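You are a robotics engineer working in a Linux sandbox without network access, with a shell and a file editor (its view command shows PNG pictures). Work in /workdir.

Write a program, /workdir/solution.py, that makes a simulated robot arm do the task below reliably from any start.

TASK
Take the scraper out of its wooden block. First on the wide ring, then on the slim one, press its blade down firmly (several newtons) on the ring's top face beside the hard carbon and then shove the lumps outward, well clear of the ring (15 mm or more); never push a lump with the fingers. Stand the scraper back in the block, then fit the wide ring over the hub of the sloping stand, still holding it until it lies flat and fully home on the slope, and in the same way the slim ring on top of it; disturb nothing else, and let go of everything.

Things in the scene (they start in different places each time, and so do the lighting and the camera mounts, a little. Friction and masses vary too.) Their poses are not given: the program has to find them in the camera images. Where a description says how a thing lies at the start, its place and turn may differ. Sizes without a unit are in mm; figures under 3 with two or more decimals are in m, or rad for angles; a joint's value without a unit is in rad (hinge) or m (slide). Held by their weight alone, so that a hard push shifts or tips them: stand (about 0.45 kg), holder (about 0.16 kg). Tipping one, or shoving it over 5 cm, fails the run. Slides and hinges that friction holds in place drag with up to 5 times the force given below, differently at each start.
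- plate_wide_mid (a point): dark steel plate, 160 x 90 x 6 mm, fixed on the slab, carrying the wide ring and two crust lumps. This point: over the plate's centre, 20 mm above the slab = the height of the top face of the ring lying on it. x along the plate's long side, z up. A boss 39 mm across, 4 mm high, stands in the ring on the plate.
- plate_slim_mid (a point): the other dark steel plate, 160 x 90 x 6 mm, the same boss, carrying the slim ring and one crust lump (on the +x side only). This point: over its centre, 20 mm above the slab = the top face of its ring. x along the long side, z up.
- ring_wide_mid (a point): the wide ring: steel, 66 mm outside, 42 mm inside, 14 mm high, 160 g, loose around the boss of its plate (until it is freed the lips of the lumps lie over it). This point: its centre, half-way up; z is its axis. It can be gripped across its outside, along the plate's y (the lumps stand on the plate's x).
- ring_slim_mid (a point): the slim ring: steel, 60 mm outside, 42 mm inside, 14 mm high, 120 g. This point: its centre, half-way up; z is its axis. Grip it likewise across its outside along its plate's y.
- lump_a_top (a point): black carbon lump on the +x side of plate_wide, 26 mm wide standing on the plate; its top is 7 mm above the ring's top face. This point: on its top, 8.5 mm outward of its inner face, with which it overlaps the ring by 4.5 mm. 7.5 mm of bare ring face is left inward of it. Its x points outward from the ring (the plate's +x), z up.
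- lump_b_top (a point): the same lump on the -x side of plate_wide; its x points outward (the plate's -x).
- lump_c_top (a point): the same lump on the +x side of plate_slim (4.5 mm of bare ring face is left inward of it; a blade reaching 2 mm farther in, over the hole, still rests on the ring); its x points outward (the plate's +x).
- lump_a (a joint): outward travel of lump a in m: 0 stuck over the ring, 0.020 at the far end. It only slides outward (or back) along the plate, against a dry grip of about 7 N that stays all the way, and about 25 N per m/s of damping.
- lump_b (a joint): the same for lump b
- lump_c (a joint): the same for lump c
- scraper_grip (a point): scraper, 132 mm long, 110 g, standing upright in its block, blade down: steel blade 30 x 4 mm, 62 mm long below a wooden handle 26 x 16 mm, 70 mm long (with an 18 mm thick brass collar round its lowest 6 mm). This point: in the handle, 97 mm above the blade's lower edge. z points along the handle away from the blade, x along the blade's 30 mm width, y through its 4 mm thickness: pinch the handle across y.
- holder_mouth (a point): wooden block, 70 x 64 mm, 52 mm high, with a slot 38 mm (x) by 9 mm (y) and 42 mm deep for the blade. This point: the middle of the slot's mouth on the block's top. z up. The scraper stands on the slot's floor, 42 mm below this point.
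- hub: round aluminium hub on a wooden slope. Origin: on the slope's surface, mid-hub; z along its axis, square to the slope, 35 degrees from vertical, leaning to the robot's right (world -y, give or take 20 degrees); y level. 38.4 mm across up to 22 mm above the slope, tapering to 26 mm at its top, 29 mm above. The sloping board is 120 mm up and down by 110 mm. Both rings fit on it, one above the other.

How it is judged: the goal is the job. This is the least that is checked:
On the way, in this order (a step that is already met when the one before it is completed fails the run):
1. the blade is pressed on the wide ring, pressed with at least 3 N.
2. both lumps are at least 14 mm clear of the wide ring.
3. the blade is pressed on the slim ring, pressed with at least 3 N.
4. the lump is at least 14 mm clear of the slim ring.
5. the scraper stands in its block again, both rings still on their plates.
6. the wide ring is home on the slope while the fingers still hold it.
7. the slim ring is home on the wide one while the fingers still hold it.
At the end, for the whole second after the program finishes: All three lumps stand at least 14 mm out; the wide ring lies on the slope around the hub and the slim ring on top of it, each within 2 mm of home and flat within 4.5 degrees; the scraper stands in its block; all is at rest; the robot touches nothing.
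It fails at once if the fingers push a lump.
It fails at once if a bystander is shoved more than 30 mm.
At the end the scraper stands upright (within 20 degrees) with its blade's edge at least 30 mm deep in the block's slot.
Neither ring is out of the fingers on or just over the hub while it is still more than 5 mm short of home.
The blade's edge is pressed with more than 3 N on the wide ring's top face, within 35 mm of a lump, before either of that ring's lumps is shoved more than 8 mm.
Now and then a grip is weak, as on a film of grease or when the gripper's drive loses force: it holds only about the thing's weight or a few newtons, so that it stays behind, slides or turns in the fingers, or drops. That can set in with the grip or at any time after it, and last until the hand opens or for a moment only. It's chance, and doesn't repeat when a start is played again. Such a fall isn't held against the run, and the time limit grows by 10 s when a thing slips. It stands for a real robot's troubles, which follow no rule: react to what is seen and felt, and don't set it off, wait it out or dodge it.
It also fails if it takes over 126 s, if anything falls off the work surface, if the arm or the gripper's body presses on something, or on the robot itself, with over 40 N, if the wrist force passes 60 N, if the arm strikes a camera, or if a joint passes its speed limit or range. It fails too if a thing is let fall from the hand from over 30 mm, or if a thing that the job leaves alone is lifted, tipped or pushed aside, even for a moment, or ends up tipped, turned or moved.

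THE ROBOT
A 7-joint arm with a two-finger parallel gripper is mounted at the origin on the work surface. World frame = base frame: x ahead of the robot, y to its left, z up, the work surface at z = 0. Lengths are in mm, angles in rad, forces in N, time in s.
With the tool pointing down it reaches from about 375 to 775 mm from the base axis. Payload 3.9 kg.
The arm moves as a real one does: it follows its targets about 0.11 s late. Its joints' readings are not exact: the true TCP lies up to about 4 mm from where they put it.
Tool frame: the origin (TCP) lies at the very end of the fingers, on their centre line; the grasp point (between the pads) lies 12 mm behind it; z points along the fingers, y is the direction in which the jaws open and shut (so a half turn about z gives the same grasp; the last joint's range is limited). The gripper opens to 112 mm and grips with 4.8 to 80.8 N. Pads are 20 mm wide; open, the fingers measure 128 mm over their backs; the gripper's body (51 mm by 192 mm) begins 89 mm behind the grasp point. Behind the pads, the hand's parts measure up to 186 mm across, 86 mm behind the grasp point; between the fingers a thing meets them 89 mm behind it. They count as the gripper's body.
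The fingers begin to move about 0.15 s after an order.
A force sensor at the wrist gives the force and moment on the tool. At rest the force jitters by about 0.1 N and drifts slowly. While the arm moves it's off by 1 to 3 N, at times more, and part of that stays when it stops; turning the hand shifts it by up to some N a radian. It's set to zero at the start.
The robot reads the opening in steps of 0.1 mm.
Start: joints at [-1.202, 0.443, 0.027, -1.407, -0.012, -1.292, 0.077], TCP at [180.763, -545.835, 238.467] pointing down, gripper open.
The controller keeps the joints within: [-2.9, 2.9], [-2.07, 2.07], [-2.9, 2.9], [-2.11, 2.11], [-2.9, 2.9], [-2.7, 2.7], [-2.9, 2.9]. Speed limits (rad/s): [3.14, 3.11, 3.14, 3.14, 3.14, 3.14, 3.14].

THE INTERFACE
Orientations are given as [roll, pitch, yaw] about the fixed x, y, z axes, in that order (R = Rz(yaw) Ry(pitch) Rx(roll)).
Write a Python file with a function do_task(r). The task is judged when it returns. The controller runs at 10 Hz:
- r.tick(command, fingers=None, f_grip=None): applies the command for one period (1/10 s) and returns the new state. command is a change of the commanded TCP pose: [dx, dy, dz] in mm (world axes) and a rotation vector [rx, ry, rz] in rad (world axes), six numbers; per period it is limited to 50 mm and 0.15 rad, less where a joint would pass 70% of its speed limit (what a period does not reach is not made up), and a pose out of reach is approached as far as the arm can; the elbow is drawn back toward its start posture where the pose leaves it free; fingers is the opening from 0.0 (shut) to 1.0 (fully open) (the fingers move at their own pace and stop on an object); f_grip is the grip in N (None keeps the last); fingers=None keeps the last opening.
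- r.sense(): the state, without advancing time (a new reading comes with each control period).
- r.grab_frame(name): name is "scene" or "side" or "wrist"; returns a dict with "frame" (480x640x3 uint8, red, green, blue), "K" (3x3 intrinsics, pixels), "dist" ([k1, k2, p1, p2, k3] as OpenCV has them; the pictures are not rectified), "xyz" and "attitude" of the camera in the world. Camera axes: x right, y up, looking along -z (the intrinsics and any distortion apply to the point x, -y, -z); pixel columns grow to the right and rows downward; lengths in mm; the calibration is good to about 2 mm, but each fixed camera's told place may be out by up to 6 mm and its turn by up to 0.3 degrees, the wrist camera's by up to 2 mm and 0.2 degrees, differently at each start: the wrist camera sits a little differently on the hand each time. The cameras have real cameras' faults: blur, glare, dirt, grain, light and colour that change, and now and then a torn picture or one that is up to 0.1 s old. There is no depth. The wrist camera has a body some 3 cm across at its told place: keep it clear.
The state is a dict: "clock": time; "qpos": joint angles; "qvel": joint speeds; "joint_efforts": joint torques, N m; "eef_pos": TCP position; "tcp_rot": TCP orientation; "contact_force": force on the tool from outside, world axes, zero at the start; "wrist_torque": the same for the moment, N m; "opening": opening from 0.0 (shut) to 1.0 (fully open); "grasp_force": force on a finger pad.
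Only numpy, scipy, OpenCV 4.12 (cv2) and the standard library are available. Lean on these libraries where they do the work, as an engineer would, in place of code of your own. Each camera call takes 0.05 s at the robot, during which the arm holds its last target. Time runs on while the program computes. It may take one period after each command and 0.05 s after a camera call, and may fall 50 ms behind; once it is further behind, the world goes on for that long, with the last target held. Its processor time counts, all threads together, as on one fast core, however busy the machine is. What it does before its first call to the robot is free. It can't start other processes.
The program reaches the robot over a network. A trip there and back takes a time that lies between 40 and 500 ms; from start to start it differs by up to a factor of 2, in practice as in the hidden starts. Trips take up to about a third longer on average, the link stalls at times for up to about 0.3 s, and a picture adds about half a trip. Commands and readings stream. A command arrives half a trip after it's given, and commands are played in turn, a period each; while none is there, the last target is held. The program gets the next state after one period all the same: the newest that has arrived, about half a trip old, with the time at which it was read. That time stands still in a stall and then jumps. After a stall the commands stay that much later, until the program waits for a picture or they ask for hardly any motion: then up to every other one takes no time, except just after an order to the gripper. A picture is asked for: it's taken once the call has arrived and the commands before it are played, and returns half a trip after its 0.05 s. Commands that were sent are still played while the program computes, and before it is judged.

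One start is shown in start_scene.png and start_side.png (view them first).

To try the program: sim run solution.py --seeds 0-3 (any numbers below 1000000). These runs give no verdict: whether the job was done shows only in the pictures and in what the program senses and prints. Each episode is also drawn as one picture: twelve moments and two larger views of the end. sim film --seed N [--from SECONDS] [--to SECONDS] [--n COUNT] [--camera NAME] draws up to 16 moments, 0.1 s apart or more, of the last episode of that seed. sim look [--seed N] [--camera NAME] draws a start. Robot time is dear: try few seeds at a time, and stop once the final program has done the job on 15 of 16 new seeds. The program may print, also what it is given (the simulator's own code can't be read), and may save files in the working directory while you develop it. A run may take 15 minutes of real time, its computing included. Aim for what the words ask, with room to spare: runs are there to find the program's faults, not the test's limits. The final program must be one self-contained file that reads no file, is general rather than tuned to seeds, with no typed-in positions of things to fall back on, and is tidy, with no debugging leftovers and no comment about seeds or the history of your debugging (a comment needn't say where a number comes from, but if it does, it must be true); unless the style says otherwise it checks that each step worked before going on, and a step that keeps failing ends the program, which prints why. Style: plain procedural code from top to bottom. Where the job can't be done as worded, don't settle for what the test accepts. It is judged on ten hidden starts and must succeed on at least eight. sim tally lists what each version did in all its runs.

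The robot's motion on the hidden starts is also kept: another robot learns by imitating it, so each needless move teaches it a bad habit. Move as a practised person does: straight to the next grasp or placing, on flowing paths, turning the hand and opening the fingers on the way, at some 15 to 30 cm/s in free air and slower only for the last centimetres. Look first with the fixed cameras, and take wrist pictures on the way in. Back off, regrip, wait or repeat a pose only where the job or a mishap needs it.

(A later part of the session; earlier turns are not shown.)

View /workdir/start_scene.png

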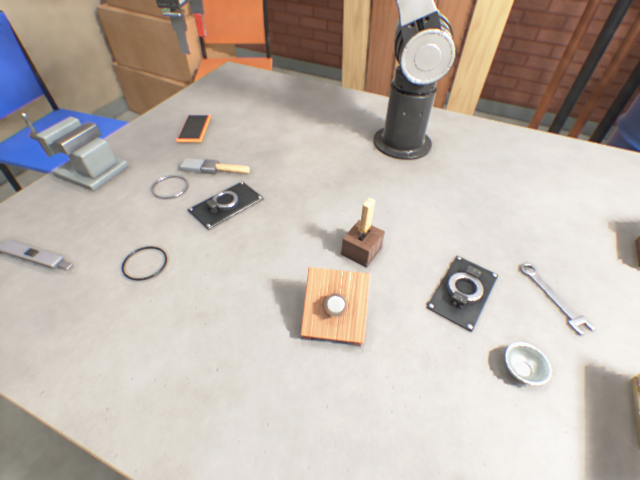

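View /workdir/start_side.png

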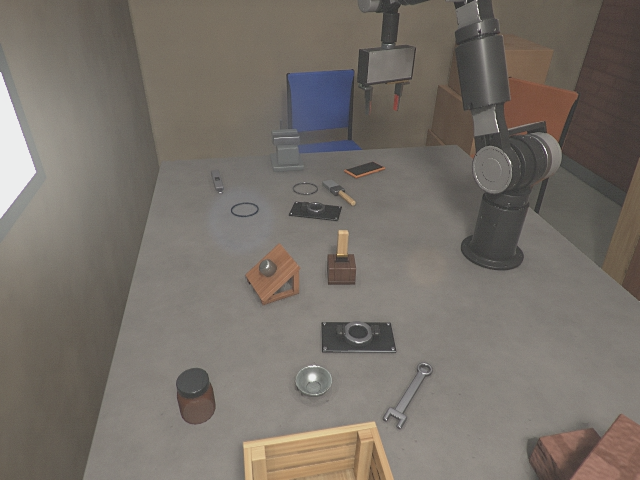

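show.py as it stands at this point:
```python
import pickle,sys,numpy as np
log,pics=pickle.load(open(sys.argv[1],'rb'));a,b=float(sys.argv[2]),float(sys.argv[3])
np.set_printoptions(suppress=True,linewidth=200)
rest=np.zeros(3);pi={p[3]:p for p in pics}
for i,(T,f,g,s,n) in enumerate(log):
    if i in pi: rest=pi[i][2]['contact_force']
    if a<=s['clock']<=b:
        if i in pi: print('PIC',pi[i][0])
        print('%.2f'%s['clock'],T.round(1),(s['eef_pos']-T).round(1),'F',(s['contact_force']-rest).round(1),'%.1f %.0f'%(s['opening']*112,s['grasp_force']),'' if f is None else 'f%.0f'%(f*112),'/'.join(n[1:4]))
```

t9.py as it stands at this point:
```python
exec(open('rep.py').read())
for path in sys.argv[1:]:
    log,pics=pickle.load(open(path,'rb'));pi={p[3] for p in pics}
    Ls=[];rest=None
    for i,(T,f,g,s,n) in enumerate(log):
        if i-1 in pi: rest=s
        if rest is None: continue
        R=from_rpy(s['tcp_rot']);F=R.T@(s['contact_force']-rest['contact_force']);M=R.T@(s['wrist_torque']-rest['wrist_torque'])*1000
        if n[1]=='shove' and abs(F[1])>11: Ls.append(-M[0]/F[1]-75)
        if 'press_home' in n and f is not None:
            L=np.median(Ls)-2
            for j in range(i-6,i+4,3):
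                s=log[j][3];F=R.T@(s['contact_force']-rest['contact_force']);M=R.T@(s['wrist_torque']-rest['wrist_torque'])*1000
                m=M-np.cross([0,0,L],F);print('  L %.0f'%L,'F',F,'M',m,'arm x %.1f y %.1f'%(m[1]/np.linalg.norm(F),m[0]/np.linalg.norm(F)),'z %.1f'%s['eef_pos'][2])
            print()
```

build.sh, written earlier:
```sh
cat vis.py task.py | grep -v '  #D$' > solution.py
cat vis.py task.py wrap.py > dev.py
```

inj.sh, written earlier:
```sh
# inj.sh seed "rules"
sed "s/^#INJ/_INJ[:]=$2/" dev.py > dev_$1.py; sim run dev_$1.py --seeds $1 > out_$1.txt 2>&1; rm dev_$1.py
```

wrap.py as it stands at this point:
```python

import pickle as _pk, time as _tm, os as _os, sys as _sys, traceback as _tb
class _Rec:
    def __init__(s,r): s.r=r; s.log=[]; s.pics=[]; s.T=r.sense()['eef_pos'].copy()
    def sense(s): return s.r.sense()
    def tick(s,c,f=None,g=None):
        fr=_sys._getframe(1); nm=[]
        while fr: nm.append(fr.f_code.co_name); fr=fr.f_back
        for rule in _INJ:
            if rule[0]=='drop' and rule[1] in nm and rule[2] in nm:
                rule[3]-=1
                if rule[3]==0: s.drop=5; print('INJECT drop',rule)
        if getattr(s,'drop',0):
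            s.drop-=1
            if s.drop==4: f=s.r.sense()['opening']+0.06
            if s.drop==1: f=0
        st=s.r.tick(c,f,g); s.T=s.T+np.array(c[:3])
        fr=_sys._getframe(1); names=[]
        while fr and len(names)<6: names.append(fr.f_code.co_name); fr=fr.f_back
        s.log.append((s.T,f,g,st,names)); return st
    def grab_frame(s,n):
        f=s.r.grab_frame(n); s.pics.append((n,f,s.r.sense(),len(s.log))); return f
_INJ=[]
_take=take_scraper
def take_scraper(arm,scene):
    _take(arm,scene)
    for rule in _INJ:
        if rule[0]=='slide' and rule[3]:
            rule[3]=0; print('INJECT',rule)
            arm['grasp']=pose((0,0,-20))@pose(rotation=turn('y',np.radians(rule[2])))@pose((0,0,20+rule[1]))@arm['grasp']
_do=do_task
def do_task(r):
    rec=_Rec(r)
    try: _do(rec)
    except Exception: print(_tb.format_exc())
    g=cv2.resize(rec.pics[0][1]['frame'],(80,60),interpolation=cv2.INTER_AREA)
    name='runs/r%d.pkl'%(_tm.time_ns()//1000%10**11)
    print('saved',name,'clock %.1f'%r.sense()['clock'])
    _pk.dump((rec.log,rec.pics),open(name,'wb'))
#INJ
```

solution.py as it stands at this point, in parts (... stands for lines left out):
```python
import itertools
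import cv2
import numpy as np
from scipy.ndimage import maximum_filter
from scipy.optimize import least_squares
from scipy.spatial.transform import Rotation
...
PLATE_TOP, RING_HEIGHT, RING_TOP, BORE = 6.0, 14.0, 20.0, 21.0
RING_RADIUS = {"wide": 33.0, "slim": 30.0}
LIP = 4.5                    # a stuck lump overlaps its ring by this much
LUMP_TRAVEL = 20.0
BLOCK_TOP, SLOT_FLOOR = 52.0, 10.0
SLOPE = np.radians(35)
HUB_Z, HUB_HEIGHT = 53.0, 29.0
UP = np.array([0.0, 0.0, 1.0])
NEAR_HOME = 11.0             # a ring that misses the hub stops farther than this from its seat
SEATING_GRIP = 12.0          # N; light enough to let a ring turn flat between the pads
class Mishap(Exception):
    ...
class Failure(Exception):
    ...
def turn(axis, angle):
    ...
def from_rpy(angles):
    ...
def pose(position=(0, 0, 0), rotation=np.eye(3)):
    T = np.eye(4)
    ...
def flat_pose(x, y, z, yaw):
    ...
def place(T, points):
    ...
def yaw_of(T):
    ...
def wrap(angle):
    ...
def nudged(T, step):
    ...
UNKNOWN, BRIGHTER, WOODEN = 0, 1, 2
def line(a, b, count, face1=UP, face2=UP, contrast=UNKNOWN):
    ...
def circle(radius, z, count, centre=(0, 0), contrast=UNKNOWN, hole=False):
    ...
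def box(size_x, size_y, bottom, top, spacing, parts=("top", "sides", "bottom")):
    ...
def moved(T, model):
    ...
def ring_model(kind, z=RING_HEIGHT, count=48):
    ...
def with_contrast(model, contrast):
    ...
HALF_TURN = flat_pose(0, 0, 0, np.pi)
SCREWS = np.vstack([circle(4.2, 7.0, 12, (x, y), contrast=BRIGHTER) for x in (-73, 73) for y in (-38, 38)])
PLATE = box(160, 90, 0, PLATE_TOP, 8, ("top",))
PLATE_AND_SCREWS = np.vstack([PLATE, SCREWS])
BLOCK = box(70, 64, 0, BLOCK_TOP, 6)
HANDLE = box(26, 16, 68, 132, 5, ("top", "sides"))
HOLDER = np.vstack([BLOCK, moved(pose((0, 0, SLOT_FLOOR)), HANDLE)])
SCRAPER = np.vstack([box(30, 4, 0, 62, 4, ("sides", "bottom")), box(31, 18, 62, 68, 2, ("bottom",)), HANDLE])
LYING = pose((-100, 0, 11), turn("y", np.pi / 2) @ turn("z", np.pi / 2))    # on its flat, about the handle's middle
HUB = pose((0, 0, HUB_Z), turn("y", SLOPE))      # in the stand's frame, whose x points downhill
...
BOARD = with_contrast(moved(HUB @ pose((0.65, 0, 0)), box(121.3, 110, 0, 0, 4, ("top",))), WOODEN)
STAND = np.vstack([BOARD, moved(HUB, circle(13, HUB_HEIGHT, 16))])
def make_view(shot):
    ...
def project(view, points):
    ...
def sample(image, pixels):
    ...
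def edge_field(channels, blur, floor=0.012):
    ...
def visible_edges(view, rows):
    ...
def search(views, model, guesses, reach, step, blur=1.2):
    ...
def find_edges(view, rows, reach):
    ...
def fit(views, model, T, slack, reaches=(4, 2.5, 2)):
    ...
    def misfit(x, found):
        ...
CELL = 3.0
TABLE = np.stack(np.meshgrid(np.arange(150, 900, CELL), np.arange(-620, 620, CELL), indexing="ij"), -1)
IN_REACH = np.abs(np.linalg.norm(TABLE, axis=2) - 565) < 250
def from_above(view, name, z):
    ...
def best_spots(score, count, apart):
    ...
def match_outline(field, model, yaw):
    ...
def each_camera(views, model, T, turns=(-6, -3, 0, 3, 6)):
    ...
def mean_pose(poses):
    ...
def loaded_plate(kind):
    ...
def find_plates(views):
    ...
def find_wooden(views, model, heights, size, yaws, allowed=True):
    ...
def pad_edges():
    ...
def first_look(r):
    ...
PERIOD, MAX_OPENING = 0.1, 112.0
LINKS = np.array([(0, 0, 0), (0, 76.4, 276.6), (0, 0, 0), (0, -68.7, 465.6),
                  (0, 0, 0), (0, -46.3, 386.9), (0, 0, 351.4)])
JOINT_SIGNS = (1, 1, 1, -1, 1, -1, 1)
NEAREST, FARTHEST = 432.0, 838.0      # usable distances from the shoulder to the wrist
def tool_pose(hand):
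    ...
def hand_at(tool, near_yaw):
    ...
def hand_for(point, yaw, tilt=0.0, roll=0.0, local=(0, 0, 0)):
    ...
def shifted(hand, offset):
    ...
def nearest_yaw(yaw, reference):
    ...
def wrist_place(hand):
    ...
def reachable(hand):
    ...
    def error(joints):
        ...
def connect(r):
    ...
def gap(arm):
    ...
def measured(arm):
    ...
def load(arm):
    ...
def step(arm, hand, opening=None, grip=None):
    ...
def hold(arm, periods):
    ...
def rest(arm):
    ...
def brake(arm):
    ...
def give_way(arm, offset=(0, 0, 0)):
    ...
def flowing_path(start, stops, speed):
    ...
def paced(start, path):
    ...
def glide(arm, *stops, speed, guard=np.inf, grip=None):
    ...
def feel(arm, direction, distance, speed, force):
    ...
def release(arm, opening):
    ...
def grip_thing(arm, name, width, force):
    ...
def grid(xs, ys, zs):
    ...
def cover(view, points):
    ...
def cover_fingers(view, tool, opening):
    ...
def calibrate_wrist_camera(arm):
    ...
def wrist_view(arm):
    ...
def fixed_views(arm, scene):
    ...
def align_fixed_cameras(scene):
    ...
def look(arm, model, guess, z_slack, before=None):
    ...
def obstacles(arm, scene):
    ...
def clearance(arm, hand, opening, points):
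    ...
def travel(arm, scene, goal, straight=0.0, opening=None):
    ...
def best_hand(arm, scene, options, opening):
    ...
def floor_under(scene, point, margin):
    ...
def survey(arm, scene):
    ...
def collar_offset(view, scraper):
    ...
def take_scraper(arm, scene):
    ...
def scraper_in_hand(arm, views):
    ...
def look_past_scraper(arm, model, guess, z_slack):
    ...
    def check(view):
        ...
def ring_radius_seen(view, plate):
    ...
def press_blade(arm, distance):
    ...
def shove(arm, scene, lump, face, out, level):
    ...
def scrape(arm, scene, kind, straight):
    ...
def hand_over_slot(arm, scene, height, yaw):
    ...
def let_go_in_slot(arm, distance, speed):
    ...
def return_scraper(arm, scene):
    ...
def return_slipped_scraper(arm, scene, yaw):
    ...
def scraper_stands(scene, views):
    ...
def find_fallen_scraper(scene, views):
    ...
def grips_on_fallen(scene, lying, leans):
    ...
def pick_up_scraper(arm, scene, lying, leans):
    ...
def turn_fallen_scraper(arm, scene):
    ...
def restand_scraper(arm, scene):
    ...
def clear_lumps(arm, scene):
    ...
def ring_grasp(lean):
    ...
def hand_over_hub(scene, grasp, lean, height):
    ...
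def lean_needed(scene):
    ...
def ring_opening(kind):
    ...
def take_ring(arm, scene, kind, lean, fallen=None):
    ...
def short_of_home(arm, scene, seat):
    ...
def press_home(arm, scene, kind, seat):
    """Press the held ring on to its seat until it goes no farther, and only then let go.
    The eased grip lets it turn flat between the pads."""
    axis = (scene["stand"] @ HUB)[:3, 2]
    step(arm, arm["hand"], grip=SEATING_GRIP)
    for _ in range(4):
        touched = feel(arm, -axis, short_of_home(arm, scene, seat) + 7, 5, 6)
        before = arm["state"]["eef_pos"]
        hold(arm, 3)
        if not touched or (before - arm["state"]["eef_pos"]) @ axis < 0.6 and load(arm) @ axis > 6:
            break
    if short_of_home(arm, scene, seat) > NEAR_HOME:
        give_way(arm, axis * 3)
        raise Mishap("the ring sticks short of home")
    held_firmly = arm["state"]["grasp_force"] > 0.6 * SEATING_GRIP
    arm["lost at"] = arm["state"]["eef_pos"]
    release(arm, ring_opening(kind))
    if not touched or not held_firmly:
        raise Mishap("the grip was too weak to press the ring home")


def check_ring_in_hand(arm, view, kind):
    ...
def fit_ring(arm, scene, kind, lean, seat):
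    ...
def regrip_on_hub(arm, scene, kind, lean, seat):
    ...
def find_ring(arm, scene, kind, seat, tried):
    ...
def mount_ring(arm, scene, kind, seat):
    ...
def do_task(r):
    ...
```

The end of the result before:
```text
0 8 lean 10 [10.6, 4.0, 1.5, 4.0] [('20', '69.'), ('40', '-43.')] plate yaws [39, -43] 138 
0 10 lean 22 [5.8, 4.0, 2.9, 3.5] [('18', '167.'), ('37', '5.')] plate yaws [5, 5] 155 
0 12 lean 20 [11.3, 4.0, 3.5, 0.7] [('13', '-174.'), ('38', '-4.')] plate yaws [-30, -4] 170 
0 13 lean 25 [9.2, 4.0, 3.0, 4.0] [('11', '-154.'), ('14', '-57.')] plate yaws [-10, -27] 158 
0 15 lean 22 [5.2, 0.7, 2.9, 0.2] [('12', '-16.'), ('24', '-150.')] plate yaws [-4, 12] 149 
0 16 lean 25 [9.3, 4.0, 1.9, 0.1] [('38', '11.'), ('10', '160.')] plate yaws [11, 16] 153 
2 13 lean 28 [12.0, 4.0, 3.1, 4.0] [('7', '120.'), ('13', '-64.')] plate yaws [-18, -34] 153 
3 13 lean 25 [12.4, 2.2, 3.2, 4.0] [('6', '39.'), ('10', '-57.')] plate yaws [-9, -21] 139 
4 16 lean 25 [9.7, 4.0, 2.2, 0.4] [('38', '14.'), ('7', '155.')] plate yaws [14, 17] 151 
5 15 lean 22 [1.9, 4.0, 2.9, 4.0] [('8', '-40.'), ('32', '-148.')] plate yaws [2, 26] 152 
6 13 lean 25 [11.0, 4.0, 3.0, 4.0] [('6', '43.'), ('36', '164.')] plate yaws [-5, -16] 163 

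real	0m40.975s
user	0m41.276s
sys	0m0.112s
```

```bash
cd /workdir && python - <<'E'
s=open('wrap.py').read()
s=s.replace("""        st=s.r.tick(c,f,g);""","""        for rule in _INJ:
            if rule[0]=='weak' and rule[1] in nm and rule[2] in nm:
                rule[3]-=1
                if rule[3]==0: s.weak=True; print('INJECT weak',rule)
        if g is not None: s.g=g
        if getattr(s,'weak',0):
            g=4.8
            if f: s.weak=False; g=s.g
        st=s.r.tick(c,f,g)
        if getattr(s,'weak',0) and st['grasp_force']>1: st=dict(st,grasp_force=s.g)
        pass;""")
open('wrap.py','w').write(s)
E
sh build.sh
sh inj.sh 12 "[['drop','travel','scrape',2]]" & sh inj.sh 13 "[['weak','travel','scrape',12]]" & wait; cat out_12.txt out_13.txt
```

```text
seed 12: ran (88.26 s, 0.89 s of it while the program computed)
  peaks (forces smoothed over 0.04 s; joint_speed as a share of its limit): {'wrist_N': 28.48, 'joint_speed': 0.48}
  printed:
    first 0.46 0.71 0.53
    mount 1.00 [0.2 2.  0.7]
    travel margin 6.7 top 238 n 31/31
    look 0.62 [-7.6 -1.6  0. ] -0.6 t=6.2
    collar at take 0.25
    gap 15.7 force 80 [-0.  -0.1 -1.1]
    travel margin 2.0 top 172 n 25/26
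    INJECT drop ['drop', 'travel', 'scrape', 0]
    scraper, at 9 s: the grip has gone weak
    best hand cost 0.0 room 15 [ 0.  0. -4.]
    travel margin 53.1 top 192 n 4/4
    scraper, at 9 s: it slipped out of the fingers
    travel margin 54.4 top 193 n 3/3
    block now 0.52 was 0.52 [0. 0. 0.]
    travel margin 27.1 top 183 n 4/4
    look 0.64 [-0.1  0.2  0. ] -0.1 t=13.0
    collar at take 1.5
    gap 15.7 force 80 [ 0.9 -0.3  5.1]
    travel margin 2.0 top 172 n 25/26
    collar -2.0
    screws 1.00 [-0.2 -0.4  0.2]
    look 0.82 [-5.6 -7.3  1.1] -0.9 t=18.4
    radius wide 33.5
    touch -1.3 [-1.   1.7 12.1]
    shove gone 21.0 drag 10.0 push 14.3
    touch 0.4 [0.2 1.6 8.1]
    shove gone 21.1 drag 13.0 push 17.1
    travel margin 2.0 top 170 n 33/33
    collar -0.75
    screws 1.00 [ 0.  -0.1  0.5]
    look 0.77 [-6.6 -0.5  0.7] -0.1 t=34.5
    radius slim 30.5
    side [0.85 0.69]
    touch -0.3 [-1.7 -0.4  8.6]
    shove gone 20.9 drag 9.3 push 13.3
    travel margin 1.8 top 151 n 22/22
    collar -0.25
    look 0.86 [0.1 0.3 0. ] -0.4 t=43.2
    floor True 40.7 [-0.7  0.1  3.8]
    best hand cost 5.9 room 13 [   0.  -20. -175.]
    travel margin 11.3 top 171 n 34/36
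    screws 1.00 [ 0.  -0.5  0.1]
    look 0.92 [-0.3 -0.8  0.8] -0.2 t=51.0
    ring 0.76 [0.2 0.2 6. ]
    gap 63.7 force 45 [ 0.2 -0.  -2.2]
    ring grasp [-0.2  0.   0.1]
    travel margin 4.0 top 134 n 38/38
       off [-0.4 -2.4  3.4] [-0.2 -0.1 -0.1]
    ring slide 0.0 0.00
    look 0.93 [-4.7  2.5  2.1] -0.5 t=57.5
    seat True 1.1 [ 6.   1.4 14.9] 12 z 58.2
    best hand cost 0.3 room 38 [  0. -18.  -4.]
    travel margin 5.1 top 121 n 26/26
    screws 1.00 [ 0.3 -0.3  0. ]
    look 0.86 [ 0.6 -1.4 -0.7] -0.0 t=65.4
    ring 0.88 [-0.1 -0.1  6. ]
    gap 58.1 force 17 [-1.   1.1 -1.3]
    slim ring, at 69 s: the fingers got no firm hold of the slim ring
    travel margin 44.4 top 185 n 12/12
    block now 0.29 was 0.25 [-0.  -1.5  0. ]
    ring places [(np.float64(0.06), [680.0, -62.0, 67.0]), (np.float64(0.9), [525.0, 334.0, 6.0]), (np.float64(0.42), [564.0, 433.0, 0.0]), (np.float64(0.29), [690.0, -335.0, 0.0]), (np.float64(0.21), [582.0, 337.0, 6.0]), (np.float64(0.17), [405.0, 127.0, 0.0]), (np.float64(0.22), [651.0, -92.0, 0.0])]
    best hand cost 0.1 room 29 [  0. -18.   6.]
    travel margin 54.1 top 185 n 10/10
       off [1.9 0.2 3.7] [ 0.2 -0.3 -0.2]
    look 0.91 [1.6 0.8 0. ] 4.9 t=74.0
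    gap 58.8 force 45 [-0.9  2.2 -0.4]
    ring grasp [-0.4  0.   0.6]
    travel margin 4.0 top 114 n 26/26
    ring slide 0.0 0.00
    look 0.94 [-2.6 -0.3  0.1] 0.2 t=80.6
    seat True 1.6 [ 5.4  1.3 11.9] 12 z 71.0
    saved runs/r24542556892.pkl clock 86.6
seed 12 drawn, picture: /workdir/pics/film_36_12.png
1 run
seed 13: ran (90.32 s, 0.8 s of it while the program computed)
  peaks (forces smoothed over 0.04 s; joint_speed as a share of its limit): {'wrist_N': 29.5, 'joint_speed': 0.49}
  printed:
    first 0.34 0.63 0.58
    mount 1.00 [0.8 0.7 0.1]
    travel margin 6.8 top 238 n 28/28
    look 0.58 [-0.  -0.3  0. ] 0.8 t=5.8
    collar at take 0.25
    gap 15.7 force 80 [ 0.2 -0.2 -1.1]
    travel margin 2.0 top 172 n 20/22
    INJECT weak ['weak', 'travel', 'scrape', 0]
    collar -0.25
    screws 1.00 [-0.  -0.2 -0. ]
    look 0.94 [-0.9 -0.2  1.1] -0.2 t=10.9
    radius wide 33.25
    touch -1.6 [-2.2  0.   9.9]
    scraper, at 15 s: the scraper prises the fingers apart
    best hand cost 1.2 room 15 [ 0.  0. 12.]
    travel margin 7.5 top 191 n 21/22
    block now 0.67 was 0.67 [0. 0. 0.]
    scraper in hand 0.71 [ 2.  -0.8 -0.1] [ 0.  -0.8  0. ]
    floor True 41.1 [-1.5  0.5  9.8]
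    travel margin 13.6 top 165 n 9/9
    look 0.49 [-0.3 -0.2  0. ] -0.9 t=29.7
    collar at take 0.0
    gap 15.7 force 80 [-0.2 -0.1  4.6]
    travel margin 2.0 top 172 n 20/22
    collar -1.0
    screws 1.00 [-0.  -0.3  0.2]
    look 0.89 [ 0.  -0.  -0.2] 0.0 t=34.8
    radius wide 33.25
    touch -1.1 [-2.4  0.9 10.9]
    shove gone 20.8 drag 13.3 push 16.9
    touch 0.4 [-0.5  0.5  9.6]
    shove gone 21.4 drag 13.3 push 17.0
    travel margin 2.0 top 137 n 22/22
    collar -1.0
    screws 1.00 [-0.2 -0.3  0.5]
    look 0.96 [-1.5 -2.3  1.1] -0.3 t=49.7
    radius slim 30.25
    side [0.86 0.69]
    touch -0.5 [-1.8  0.8  9. ]
    shove gone 20.8 drag 13.4 push 18.4
    travel margin 1.9 top 152 n 17/17
    collar -1.0
    look 0.73 [-3.2  0.8  0. ] -0.0 t=57.6
    floor True 40.8 [-0.9  0.2  7.9]
    best hand cost 5.3 room 11 [   0.  -25. -155.]
    travel margin 8.9 top 171 n 29/34
    screws 1.00 [-0.4 -0.3 -0.5]
    look 0.88 [-0.7 -0.9  1.9] -0.1 t=65.4
    ring 0.79 [0.  0.3 6. ]
    gap 63.7 force 45 [-0.   0.3 -1.5]
    ring grasp [-0.3  0.  -0.2]
    travel margin 1.4 top 154 n 32/33
       off [ 0.6 -2.   3. ] [-0.1 -0.3 -0.1]
    ring slide -1.5 0.00
    look 0.90 [1.2 0.5 1.3] -2.5 t=71.3
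    seat True 6.7 [ 5.8 -0.5 14.4] 12 z 61.8
    best hand cost 2.3 room 14 [  0. -25. -57.]
    travel margin 7.8 top 123 n 22/23
    screws 1.00 [ 0.5 -0.2 -0.7]
    look 0.95 [ 0.2 -2.   1.4] -0.1 t=77.9
    ring 0.77 [-0.   0.3  6. ]
    gap 58.1 force 45 [-0.3 -0.3  0.3]
    ring grasp [-0.7  0.   0.2]
    travel margin 4.0 top 136 n 23/24
       off [0.4 0.4 4.2] [ 0.1 -0.3  0. ]
    ring slide 0.0 0.00
    look 0.90 [-0.7 -0.   0. ] -0.1 t=83.1
    seat True 3.4 [ 4.1 -0.9  9.1] 12 z 71.3
    saved runs/r24536201221.pkl clock 88.7
seed 13 drawn, picture: /workdir/pics/film_37_13.png
1 run
```

```bash
cd /workdir && python show.py runs/r24536201221.pkl 13 31 | awk 'NR%2==0' | cut -c1-150; python t9.py runs/r24536201221.pkl runs/r24542556892.pkl
```

View /workdir/pics/film_37_13.png

```text
13.11 [ 451.4 -193.2   94.7] [-0.2 -0.3  2.1] F [-0.8 -0.3  0.8] 15.9 80  feel/press_blade/scrape
13.31 [ 451.4 -193.2   94. ] [-0.1 -0.4  2.2] F [-0.6 -0.1  0.8] 15.9 80  feel/press_blade/scrape
13.52 [ 451.4 -193.2   93.3] [ 0.  -0.3  2.2] F [-0.7 -0.3  0.5] 15.9 80  feel/press_blade/scrape
13.72 [ 451.4 -193.2   92.6] [-0.  -0.4  2.2] F [-0.7 -0.3  0.9] 15.9 80  feel/press_blade/scrape
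13.92 [ 451.4 -193.2   92.3] [ 0.3 -0.6  2.3] F [-2.   0.2  7.5] 15.9 80  press_blade/scrape/clear_lumps
14.12 [ 451.4 -193.2   96. ] [ 0.5 -1.  -1.6] F [-2.5 -0.1 11.3] 16.1 80  shove/scrape/clear_lumps
14.32 [ 455.3 -193.9   96. ] [-3.4 -0.4 -2. ] F [-2.5 -0.1 11. ] 16.1 80  shove/scrape/clear_lumps
14.52 [ 459.2 -194.7   96. ] [-6.8  0.4 -1.7] F [-0.7  0.   0.2] 15.9 80  shove/scrape/clear_lumps
14.72 [ 463.2 -195.4   96.2] [-8.2  1.1  0.7] F [-2.   0.1  0.2] 16.1 80  shove/scrape/clear_lumps
14.92 [ 467.1 -196.1   95.9] [-9.8  1.4  0.7] F [-3.7  0.1  0.8] 17.0 80  shove/scrape/clear_lumps
15.09 [ 470.9 -196.9   95.8] [-9.8  1.5  0.8] F [-3.9  0.3  0.9] 18.9 80  shove/scrape/clear_lumps
15.28 [ 458.2 -194.8   99.6] [ 6.6 -1.2 -2.9] F [-3.8  0.4  1.1] 20.8 80  give_way/shove/scrape
15.52 [ 458.2 -194.8   99.6] [11.3 -2.1 -3.2] F [-4.2  0.8  1.4] 23.3 80  brake/restand_scraper/clear_lumps
15.71 [ 458.2 -194.8  103. ] [ 7.1 -1.6 -6.7] F [-1.3 -0.2 -0.4] 21.0 80  travel/return_slipped_scraper/restand_scraper
15.92 [ 458.2 -194.8  130.9] [  0.   -0.4 -31.4] F [-2.   0.1  0.2] 17.4 80  travel/return_slipped_scraper/restand_scraper
16.12 [ 458.2 -194.8  169.8] [  0.1  -0.4 -69. ] F [-2.3  0.2  0.1] 17.5 80  travel/return_slipped_scraper/restand_scraper
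16.32 [ 459.3 -189.7  183. ] [ -2.6  -4.4 -65. ] F [-1.3  0.1 -1. ] 15.9 80  travel/return_slipped_scraper/restand_scraper
16.52 [ 463.7 -168.7  184.6] [ -5.3 -24.5 -28.8] F [-1.1  0.8  0.5] 15.9 80  travel/return_slipped_scraper/restand_scraper
16.71 [ 469.5 -141.   186. ] [-10.5 -51.   -5.9] F [-0.2 -0.8  1.1] 15.9 80  travel/return_slipped_scraper/restand_scraper
16.91 [ 475.5 -112.4  187.3] [-14.2 -65.9  -2.8] F [ 0.4 -1.4  1.9] 15.9 80  travel/return_slipped_scraper/restand_scraper
17.12 [481.7 -82.9 188.7] [-13.7 -66.7   0.6] F [-2.  -1.4  0.3] 15.9 80  travel/return_slipped_scraper/restand_scraper
17.31 [487.5 -55.3 190. ] [-14.  -68.4   1.1] F [-0.9 -0.8  0.3] 15.9 80  travel/return_slipped_scraper/restand_scraper
17.52 [490.2 -42.3 190.6] [-10.5 -52.7   2.2] F [-2.9 -2.3 -0.5] 15.9 80  travel/return_slipped_scraper/restand_scraper
17.70 [490.4 -41.2 190.7] [ -5.1 -27.    3.3] F [-2.4 -0.9 -0.3] 15.9 80  travel/return_slipped_scraper/restand_scraper
17.92 [490.4 -41.2 190.7] [-0.5 -5.   4.2] F [-4.1 -1.5  0.4] 15.9 80  hold/wrist_view/return_slipped_scraper
19.90 [490.4 -41.2 190.6] [ 0.2 -0.4  0.8] F [ 0. -0. -0.] 15.9 25  glide/return_slipped_scraper/restand_scraper
20.11 [490.3 -41.1 186.4] [ 0.2 -0.4  4.9] F [0.1 0.  0. ] 15.9 25  glide/return_slipped_scraper/restand_scraper
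20.31 [490.1 -41.  175.4] [ 0.6 -0.6 15.9] F [-0.1 -0.1 -0.1] 15.9 25  glide/return_slipped_scraper/restand_scraper
20.49 [489.9 -40.9 163.5] [ 0.8 -0.5 26.5] F [ 0.4 -0.2  0.7] 15.9 25  glide/return_slipped_scraper/restand_scraper
20.70 [489.6 -40.7 151.5] [ 0.6 -0.6 27.3] F [ 0.1 -0.5  0. ] 15.9 25  glide/return_slipped_scraper/restand_scraper
20.90 [489.4 -40.6 141.9] [ 0.5 -0.6 24.5] F [-0.1  0.4  0.2] 15.9 25  glide/return_slipped_scraper/restand_scraper
21.09 [489.4 -40.6 135.1] [ 0.3 -0.5 20.2] F [ 0.3 -0.4 -0. ] 15.9 25  glide/return_slipped_scraper/restand_scraper
21.30 [489.4 -40.6 133.9] [-0.  -0.4 10.4] F [ 0.4  0.6 -0.3] 15.9 25  feel/return_slipped_scraper/restand_scraper
21.49 [489.4 -40.6 132.1] [ 0.1 -0.4  6.1] F [ 0.2 -0.3  0. ] 15.9 25  feel/return_slipped_scraper/restand_scraper
21.51 [489.4 -40.6 130.3] [ 0.2 -0.3  7.3] F [ 0.2 -0.4 -0.3] 15.9 25  feel/return_slipped_scraper/restand_scraper
21.90 [489.4 -40.6 129.4] [-0.  -0.3  4.3] F [0.  0.  0.1] 15.9 25  feel/return_slipped_scraper/restand_scraper
22.10 [489.4 -40.6 127.6] [ 0.2 -0.5  5.6] F [ 0.4 -0.2  0.4] 15.9 25  feel/return_slipped_scraper/restand_scraper
22.29 [489.4 -40.6 125.8] [-0.  -0.3  5.5] F [ 0.2 -0.   0.2] 15.9 25  feel/return_slipped_scraper/restand_scraper
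22.49 [489.4 -40.6 124. ] [ 0.1 -0.3  6.5] F [0.1 0.1 0.3] 15.9 25  feel/return_slipped_scraper/restand_scraper
22.69 [489.4 -40.6 122.2] [-0.  -0.4  6.4] F [ 0.2  0.2 -0.2] 15.9 25  feel/return_slipped_scraper/restand_scraper
22.87 [489.4 -40.6 120.4] [-0.  -0.4  6.6] F [0.2 0.2 0.3] 15.9 25  feel/return_slipped_scraper/restand_scraper
23.07 [489.4 -40.6 118.6] [ 0.  -0.3  6.6] F [ 0.3  0.4 -0.2] 15.9 25  feel/return_slipped_scraper/restand_scraper
23.27 [489.4 -40.6 117.7] [ 0.  -0.4  5.7] F [ 0.   0.1 -0.1] 15.9 25  feel/return_slipped_scraper/restand_scraper
23.50 [489.4 -40.6 115.9] [ 0.1 -0.3  5.5] F [-0.  -0.   0.3] 15.9 25  feel/return_slipped_scraper/restand_scraper
23.70 [489.4 -40.6 115.8] [ 0.  -0.3  3.7] F [ 0.2 -0.1 -0. ] 15.9 25  feel/return_slipped_scraper/restand_scraper
23.90 [489.4 -40.6 115.8] [ 0.  -0.3  2.5] F [-0.3 -0.1  0.1] 15.9 25  feel/return_slipped_scraper/restand_scraper
24.10 [489.4 -40.6 115.8] [ 0.  -0.4  1.1] F [-0.1  0.  -0. ] 15.9 25  feel/return_slipped_scraper/restand_scraper
24.28 [489.4 -40.6 115.8] [-0.  -0.4  0.5] F [-0.2  0.1 -0.2] 15.9 25  feel/return_slipped_scraper/restand_scraper
24.48 [489.4 -40.6 115.6] [-0.  -0.4  0.6] F [-0.1 -0.2 -0.1] 15.9 25  glide/return_slipped_scraper/restand_scraper
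24.70 [489.4 -40.6 110. ] [-0.1 -0.4  6.1] F [-0.1 -0.1 -0.1] 15.9 25  glide/return_slipped_scraper/restand_scraper
24.90 [489.4 -40.6 101.9] [-0.1 -0.4 13.9] F [-0.1 -0.   0.1] 15.9 25  glide/return_slipped_scraper/restand_scraper
25.10 [489.4 -40.6  94.4] [ 0.5 -0.4 18.6] F [-0.   0.3  0.3] 15.9 25  glide/return_slipped_scraper/restand_scraper
25.31 [489.4 -40.6  92.8] [ 0.1 -0.5 11.5] F [0.  0.1 0.2] 15.9 25  glide/return_slipped_scraper/restand_scraper
25.50 [489.4 -40.6  91.4] [-0.  -0.7  5.2] F [-0.  -0.6  0.1] 15.9 25  feel/let_go_in_slot/return_slipped_scraper
25.69 [489.4 -40.6  90. ] [-0.1 -0.8  3.4] F [ 0.1 -0.   0. ] 15.9 25  feel/let_go_in_slot/return_slipped_scraper
25.88 [489.4 -40.6  88.6] [ 0.2 -0.7  4.1] F [0.  0.1 0.3] 15.9 25  feel/let_go_in_slot/return_slipped_scraper
26.10 [489.4 -40.6  87.2] [ 0.1 -0.7  3.8] F [-0.1  0.1 -0. ] 15.9 25  feel/let_go_in_slot/return_slipped_scraper
26.30 [489.4 -40.6  85.8] [ 0.1 -0.7  3.8] F [ 0.1 -0.   0.3] 15.9 25  feel/let_go_in_slot/return_slipped_scraper
26.51 [489.4 -40.6  84.4] [ 0.  -0.6  3.7] F [0.2 0.  0.3] 15.9 25  feel/let_go_in_slot/return_slipped_scraper
26.70 [489.4 -40.6  83. ] [ 0.1 -0.4  3.8] F [-0.1 -0.3  0.2] 15.9 25  feel/let_go_in_slot/return_slipped_scraper
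26.89 [489.4 -40.6  81.6] [ 0.  -0.4  3.9] F [-0.1  0.1  0.2] 15.9 25  feel/let_go_in_slot/return_slipped_scraper
27.08 [489.4 -40.6  80.9] [ 0.2 -0.5  3.8] F [-1.5  0.3  9.8] 15.9 25  feel/let_go_in_slot/return_slipped_scraper
27.31 [489.5 -41.   84.7] [ 0.8 -0.1 -0.6] F [-0.9  0.7 11. ] 15.9 25  give_way/let_go_in_slot/return_slipped_scraper
27.50 [489.5 -41.   84.7] [ 0.6 -0.3 -1.8] F [-0.9  0.8 10.9] 16.1 5  hold/release/let_go_in_slot
27.70 [489.5 -41.   84.7] [ 0.6 -0.2 -2. ] F [-1.2  0.8 11. ] 15.9 5  hold/release/let_go_in_slot
27.89 [489.5 -41.   84.7] [ 0.2 -0.4 -2.2] F [-0.6  0.3 -0.1] 17.3 0  hold/release/let_go_in_slot
28.10 [489.5 -41.   85. ] [-1.3 -0.5 -2.4] F [ 0.1 -0.2  1. ] 39.1 0 f46 travel/take_scraper/take_scraper
28.30 [489.5 -41.   99. ] [ -1.8   0.  -16.4] F [ 0.1 -0.1  1.3] 41.6 0 f46 travel/take_scraper/take_scraper
28.49 [489.5 -41.  140. ] [ -1.   -0.1 -55.8] F [0.1 0.  1.1] 41.6 0 f46 travel/take_scraper/take_scraper
28.70 [489.5 -41.  163.3] [ -0.8   0.1 -74.3] F [ 0.3 -0.8  0. ] 45.7 0 f46 travel/take_scraper/take_scraper
28.90 [491.  -41.1 165. ] [ -2.    0.5 -48.1] F [ 0.2 -0.   0.8] 46.1 0 f46 travel/take_scraper/take_scraper
29.09 [491.  -41.1 165. ] [ -0.7   0.3 -11.2] F [-0.  -0.7  2.5] 46.1 0  hold/wrist_view/look
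29.82 [491.  -41.1 164.8] [0.3 0.1 0.8] F [ 0.   0.  -0.1] 46.1 0  glide/take_scraper/take_scraper
30.01 [490.9 -41.1 156.7] [0.1 0.1 8.8] F [-0.1  0.  -0. ] 46.1 0  glide/take_scraper/take_scraper
30.22 [490.9 -41.2 130.5] [ 0.2  0.2 34.8] F [-0.1 -0.   0. ] 46.1 0  glide/take_scraper/take_scraper
30.40 [490.8 -41.3 100.7] [ 1.  -0.3 62.7] F [0.4 0.2 0.3] 46.1 0  glide/take_scraper/take_scraper
30.62 [490.7 -41.4  86.2] [ 1.3 -0.2 57. ] F [0.4 0.7 0.8] 46.1 0  glide/take_scraper/take_scraper
30.82 [490.7 -41.4  85. ] [ 0.6 -0.3 26.1] F [ 0.1 -0.5 -0.9] 46.1 0  glide/take_scraper/take_scraper
  L 223 F [ 0.42  0.12 -0.79] M [44.97  1.53 11.93] arm x 1.7 y 50.0 z 62.7
  L 223 F [  2.63  -0.28 -11.6 ] M [121.69 -33.19  42.79] arm x -2.8 y 10.2 z 62.0
  L 223 F [  4.17  -0.66 -18.34] M [ 52.74 -90.3   19.32] arm x -4.8 y 2.8 z 61.5
  L 223 F [  4.52  -0.55 -19.99] M [ 63.73 -99.22  28.88] arm x -4.8 y 3.1 z 61.4

  L 223 F [ 0.86 -0.01 -2.27] M [  47.81 -115.74   21.72] arm x -47.6 y 19.7 z 71.8
  L 223 F [ 2.41 -0.01 -8.2 ] M [ 237.81 -111.67   67.27] arm x -13.1 y 27.8 z 71.6
  L 223 F [  3.21  -0.06 -10.89] M [284.02 -84.14  92.29] arm x -7.4 y 25.0 z 71.2
  L 223 F [  3.43  -0.09 -11.1 ] M [ 283.06 -105.7    84.1 ] arm x -9.1 y 24.4 z 71.1

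  L 234 F [-0.16 -0.07  0.4 ] M [-9.76 30.81 -8.52] arm x 70.4 y -22.3 z 59.3
  L 234 F [  1.58  -0.23 -10.62] M [ 240.08 -116.78   39.77] arm x -10.9 y 22.4 z 58.6
  L 234 F [  2.8   -0.76 -18.67] M [ 131.65 -112.84   50.48] arm x -6.0 y 7.0 z 58.0
  L 234 F [  1.8   -0.17 -10.75] M [  -6.7  -103.51   -5.84] arm x -9.5 y -0.6 z 57.8

  L 234 F [ 0.59 -0.5  -3.28] M [64.09  4.82 18.13] arm x 1.4 y 19.0 z 71.3
  L 234 F [ 1.4  -0.54 -9.97] M [234.09 -42.48  40.65] arm x -4.2 y 23.2 z 71.1
  L 234 F [  2.15  -0.53 -14.6 ] M [366.4  -79.12  61.75] arm x -5.4 y 24.8 z 70.9
  L 234 F [  2.28  -0.2  -14.46] M [414.78 -82.59  46.93] arm x -5.6 y 28.3 z 70.9
```

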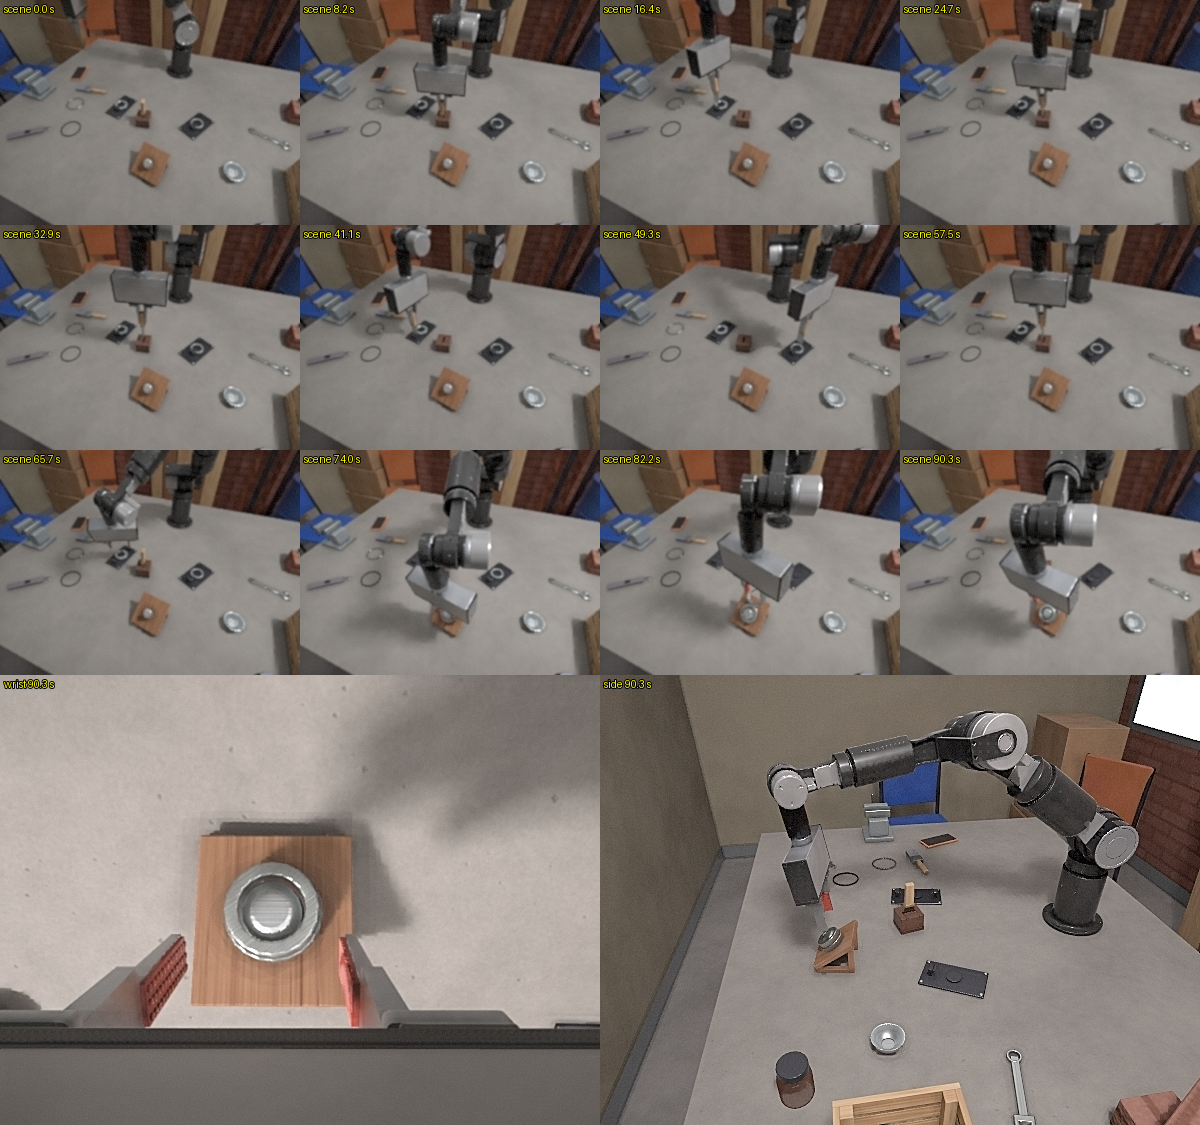

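```bash
cd /workdir && sed -i 's/short_of_home(arm, scene, seat) + 7, 5, 6)/short_of_home(arm, scene, seat) + 7, 4, 5)/' task.py && sh build.sh
sh inj.sh 16 "[['drop','travel','scrape',16]]" & sh inj.sh 15 "[['drop','glide','fit_ring',10]]" & wait; cat out_16.txt out_15.txt
```

```text
seed 16: ran (91.96 s, 1.22 s of it while the program computed)
  peaks (forces smoothed over 0.04 s; joint_speed as a share of its limit): {'wrist_N': 22.76, 'joint_speed': 0.7}
  printed:
    first 0.32 0.65 0.49
    mount 0.96 [2.  1.9 0.4]
    travel margin 7.3 top 238 n 28/28
    look 0.60 [-7.6 -5.9  0. ] 0.1 t=5.0
    collar at take 1.0
    gap 15.7 force 80 [ 0.2 -0.  -1.3]
    travel margin 2.0 top 172 n 19/19
    INJECT drop ['drop', 'travel', 'scrape', 0]
    scraper, at 9 s: the grip has gone weak
    best hand cost 0.7 room 15 [  0.   0. -38.]
    travel margin 38.2 top 192 n 16/16
    scraper, at 9 s: it slipped out of the fingers
    travel margin 148.2 top 185 n 3/3
    block now 0.51 was 0.51 [0. 0. 0.]
    lying 0.34 0.203 [ 675. -257.    0.] 0.0
    lying 0.35 0.203 [ 675. -257.   10.] 0.0
    lying 0.28 0.203 [ 672. -260.   20.] 0.0
    lying 0.11 0.052 [ 246. -602.    0.] -32.0
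    lying 0.10 0.052 [ 252. -597.   10.] -40.0
    lying 0.09 0.052 [ 256. -593.   20.] -48.0
    lying fit 0.56 [ 670. -255.    4.] -9.0
    best hand cost 2.7 room 46 [ 0. 15.  3.]
    travel margin 22.0 top 185 n 18/18
    look 0.56 [ 4.7 -1.9 -0. ] -1.1 t=14.0
    gap 25.2 force 70 [ 0.1 -0.  -0. ]
    best hand cost 0.9 room 15 [  0. -84.  52.]
    travel margin 12.0 top 222 n 22/23
       off [ 0.6 -1.5  0.2] [ 0.6  0.7 -0.7]
    block now 0.58 was 0.58 [0. 0. 0.]
    scraper in hand 0.47 [ 0.   6.2 -1.3] [ 3.6 -0.   0. ]
    floor True 43.9 [-1.  -0.3  9.6]
    travel margin 6.0 top 363 n 28/32
       off [-3.  -0.2 16. ] [ 2.7 -6.   6.6]
    look 0.41 [ 1.3 -2.1  0. ] -3.6 t=32.8
    collar at take -0.75
    gap 15.7 force 80 [-0.9  0.   1.5]
    travel margin 2.0 top 172 n 19/19
    collar 0.25
    screws 1.00 [-0.1 -0.1  1.3]
    look 0.97 [-8.9 -2.5 -0. ] -0.2 t=37.4
    radius wide 32.25
    touch -0.3 [-0.6 -0.3  5. ]
    shove gone 22.5 drag 14.8 push 18.8
    touch 0.4 [-0.2  1.   7.1]
    shove gone 20.0 drag 13.1 push 16.9
    travel margin 2.0 top 169 n 25/25
    collar -0.5
    screws 0.95 [-0.1 -0.   0.6]
    look 0.95 [-10.1   3.6   0.4] -0.9 t=52.4
    radius slim 30.5
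    side [0.81 0.65]
    touch -0.8 [-0.7  0.1  9.5]
    shove gone 22.6 drag 14.8 push 18.9
    travel margin 1.5 top 151 n 18/18
    collar 0.5
    look 0.86 [-1.2  2.3  0. ] 3.5 t=60.3
    floor True 41.3 [-0.3  0.3  4.8]
    best hand cost 0.5 room 38 [  0. -25.  11.]
    travel margin 9.4 top 171 n 21/23
       off [3.4 1.2 2. ] [ 0.3 -0.1  0.1]
    screws 0.96 [-0.3  0.2  2.5]
    look 0.94 [1.9 1.3 0.4] -0.2 t=66.7
    ring 0.92 [-0.8  0.6  6. ]
    gap 64.7 force 45 [ 0.7 -1.9  4.1]
    ring grasp [-2.3  0.  -1.3]
    travel margin 4.0 top 134 n 24/24
    ring slide 0.0 0.00
    look 0.87 [-5.2  4.4  2.8] -0.2 t=71.3
    seat True 1.2 [4.1 0.2 7.5] 12 z 56.6
    best hand cost 5.0 room 11 [  0. -22. 159.]
    travel margin 4.6 top 120 n 27/29
    screws 0.96 [-1.7 -2.6 -5.1]
    look 0.64 [1.9 0.9 2.5] 0.2 t=79.4
    ring 0.76 [0.  0.2 6. ]
    gap 58.6 force 45 [-3.2 -1.6  6. ]
    ring grasp [1.3 0.  0.2]
    travel margin 0.6 top 136 n 29/31
       off [3.1 3.2 0.8] [ 0.3 -0.2  0.1]
    ring slide -1.5 0.00
    look 0.89 [-1.1  0.2 -0.2] -0.3 t=84.9
    seat True 3.3 [4.1 1.8 9.6] 12 z 71.5
    saved runs/r24706691303.pkl clock 90.4
seed 16 drawn, picture: /workdir/pics/film_38_16.png
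1 run
seed 15: ran (63.48 s, 0.61 s of it while the program computed)
  peaks (forces smoothed over 0.04 s; joint_speed as a share of its limit): {'wrist_N': 30.26, 'joint_speed': 0.5}
  printed:
    first 0.54 0.73 0.59
    mount 1.00 [0.8 3.7 0.7]
    travel margin 6.5 top 238 n 32/32
    look 0.64 [-3.7 -2.5  0. ] 1.0 t=5.4
    collar at take 0.0
    gap 15.7 force 80 [ 0.1  0.1 -0.9]
    travel margin 2.0 top 172 n 20/21
    collar 0.25
    screws 1.00 [0.  0.8 1.1]
    look 0.74 [-3.2 -5.3  1.4] -0.2 t=10.4
    radius wide 33.75
    touch -1.9 [-1.7 -0.5  8.9]
    shove gone 20.9 drag 13.0 push 16.9
    touch 0.4 [-0.8 -0.4  8.4]
    shove gone 21.4 drag 13.9 push 17.9
    travel margin 2.0 top 169 n 23/23
    collar 0.5
    screws 0.95 [-0.1 -0.1  0.7]
    look 0.65 [-4.6 -5.   1.6] -0.1 t=25.3
    radius slim 30.25
    side [0.83 0.67]
    touch -0.4 [-2.2  0.5 12.4]
    shove gone 20.9 drag 13.1 push 17.3
    travel margin 2.0 top 150 n 21/23
    collar 0.75
    look 0.92 [0.1 0.4 0. ] -0.1 t=34.0
    floor True 40.1 [-1.5  0.5  8.9]
    best hand cost 1.3 room 12 [  0. -22. -22.]
    travel margin 1.1 top 171 n 20/21
    screws 1.00 [ 0.7 -0.3 -1.4]
    look 0.86 [ 0.  -1.3  0.1] -0.2 t=39.8
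    ring 0.69 [ 0.3 -0.2  6. ]
    gap 65.1 force 45 [ 0.8 -0.6  2.7]
    ring grasp [-0.2  0.   0.4]
    travel margin 0.5 top 134 n 20/21
    ring slide 0.0 0.00
    look 0.80 [0.4 0.9 3.6] 0.7 t=44.2
    INJECT drop ['drop', 'glide', 'fit_ring', 0]
    seat True 8.0 [ 4.  -1.3  9.3] 13 z 66.2
    best hand cost 4.4 room 24 [   0.  -22. -150.]
    travel margin 1.9 top 111 n 29/30
    screws 1.00 [-0.1 -0.8  0.1]
    look 0.80 [-0.2 -0.4  0.5] -0.0 t=50.6
    ring 0.79 [ 0.2 -0.2  6. ]
    gap 58.1 force 45 [-0.1 -0.  -1.1]
    ring grasp [-0.3  0.  -0.2]
    travel margin 4.0 top 135 n 32/32
       off [ 1.1 -2.2  4.1] [-0.1 -0.4 -0.1]
    ring slide -1.5 0.00
    look 0.81 [-0.8 -0.5 -0.5] -0.2 t=56.1
    seat True 0.6 [ 6.4  0.2 13.3] 12 z 69.8
    saved runs/r24667428754.pkl clock 62.0
seed 15 drawn, picture: /workdir/pics/film_39_15.png
1 run
```

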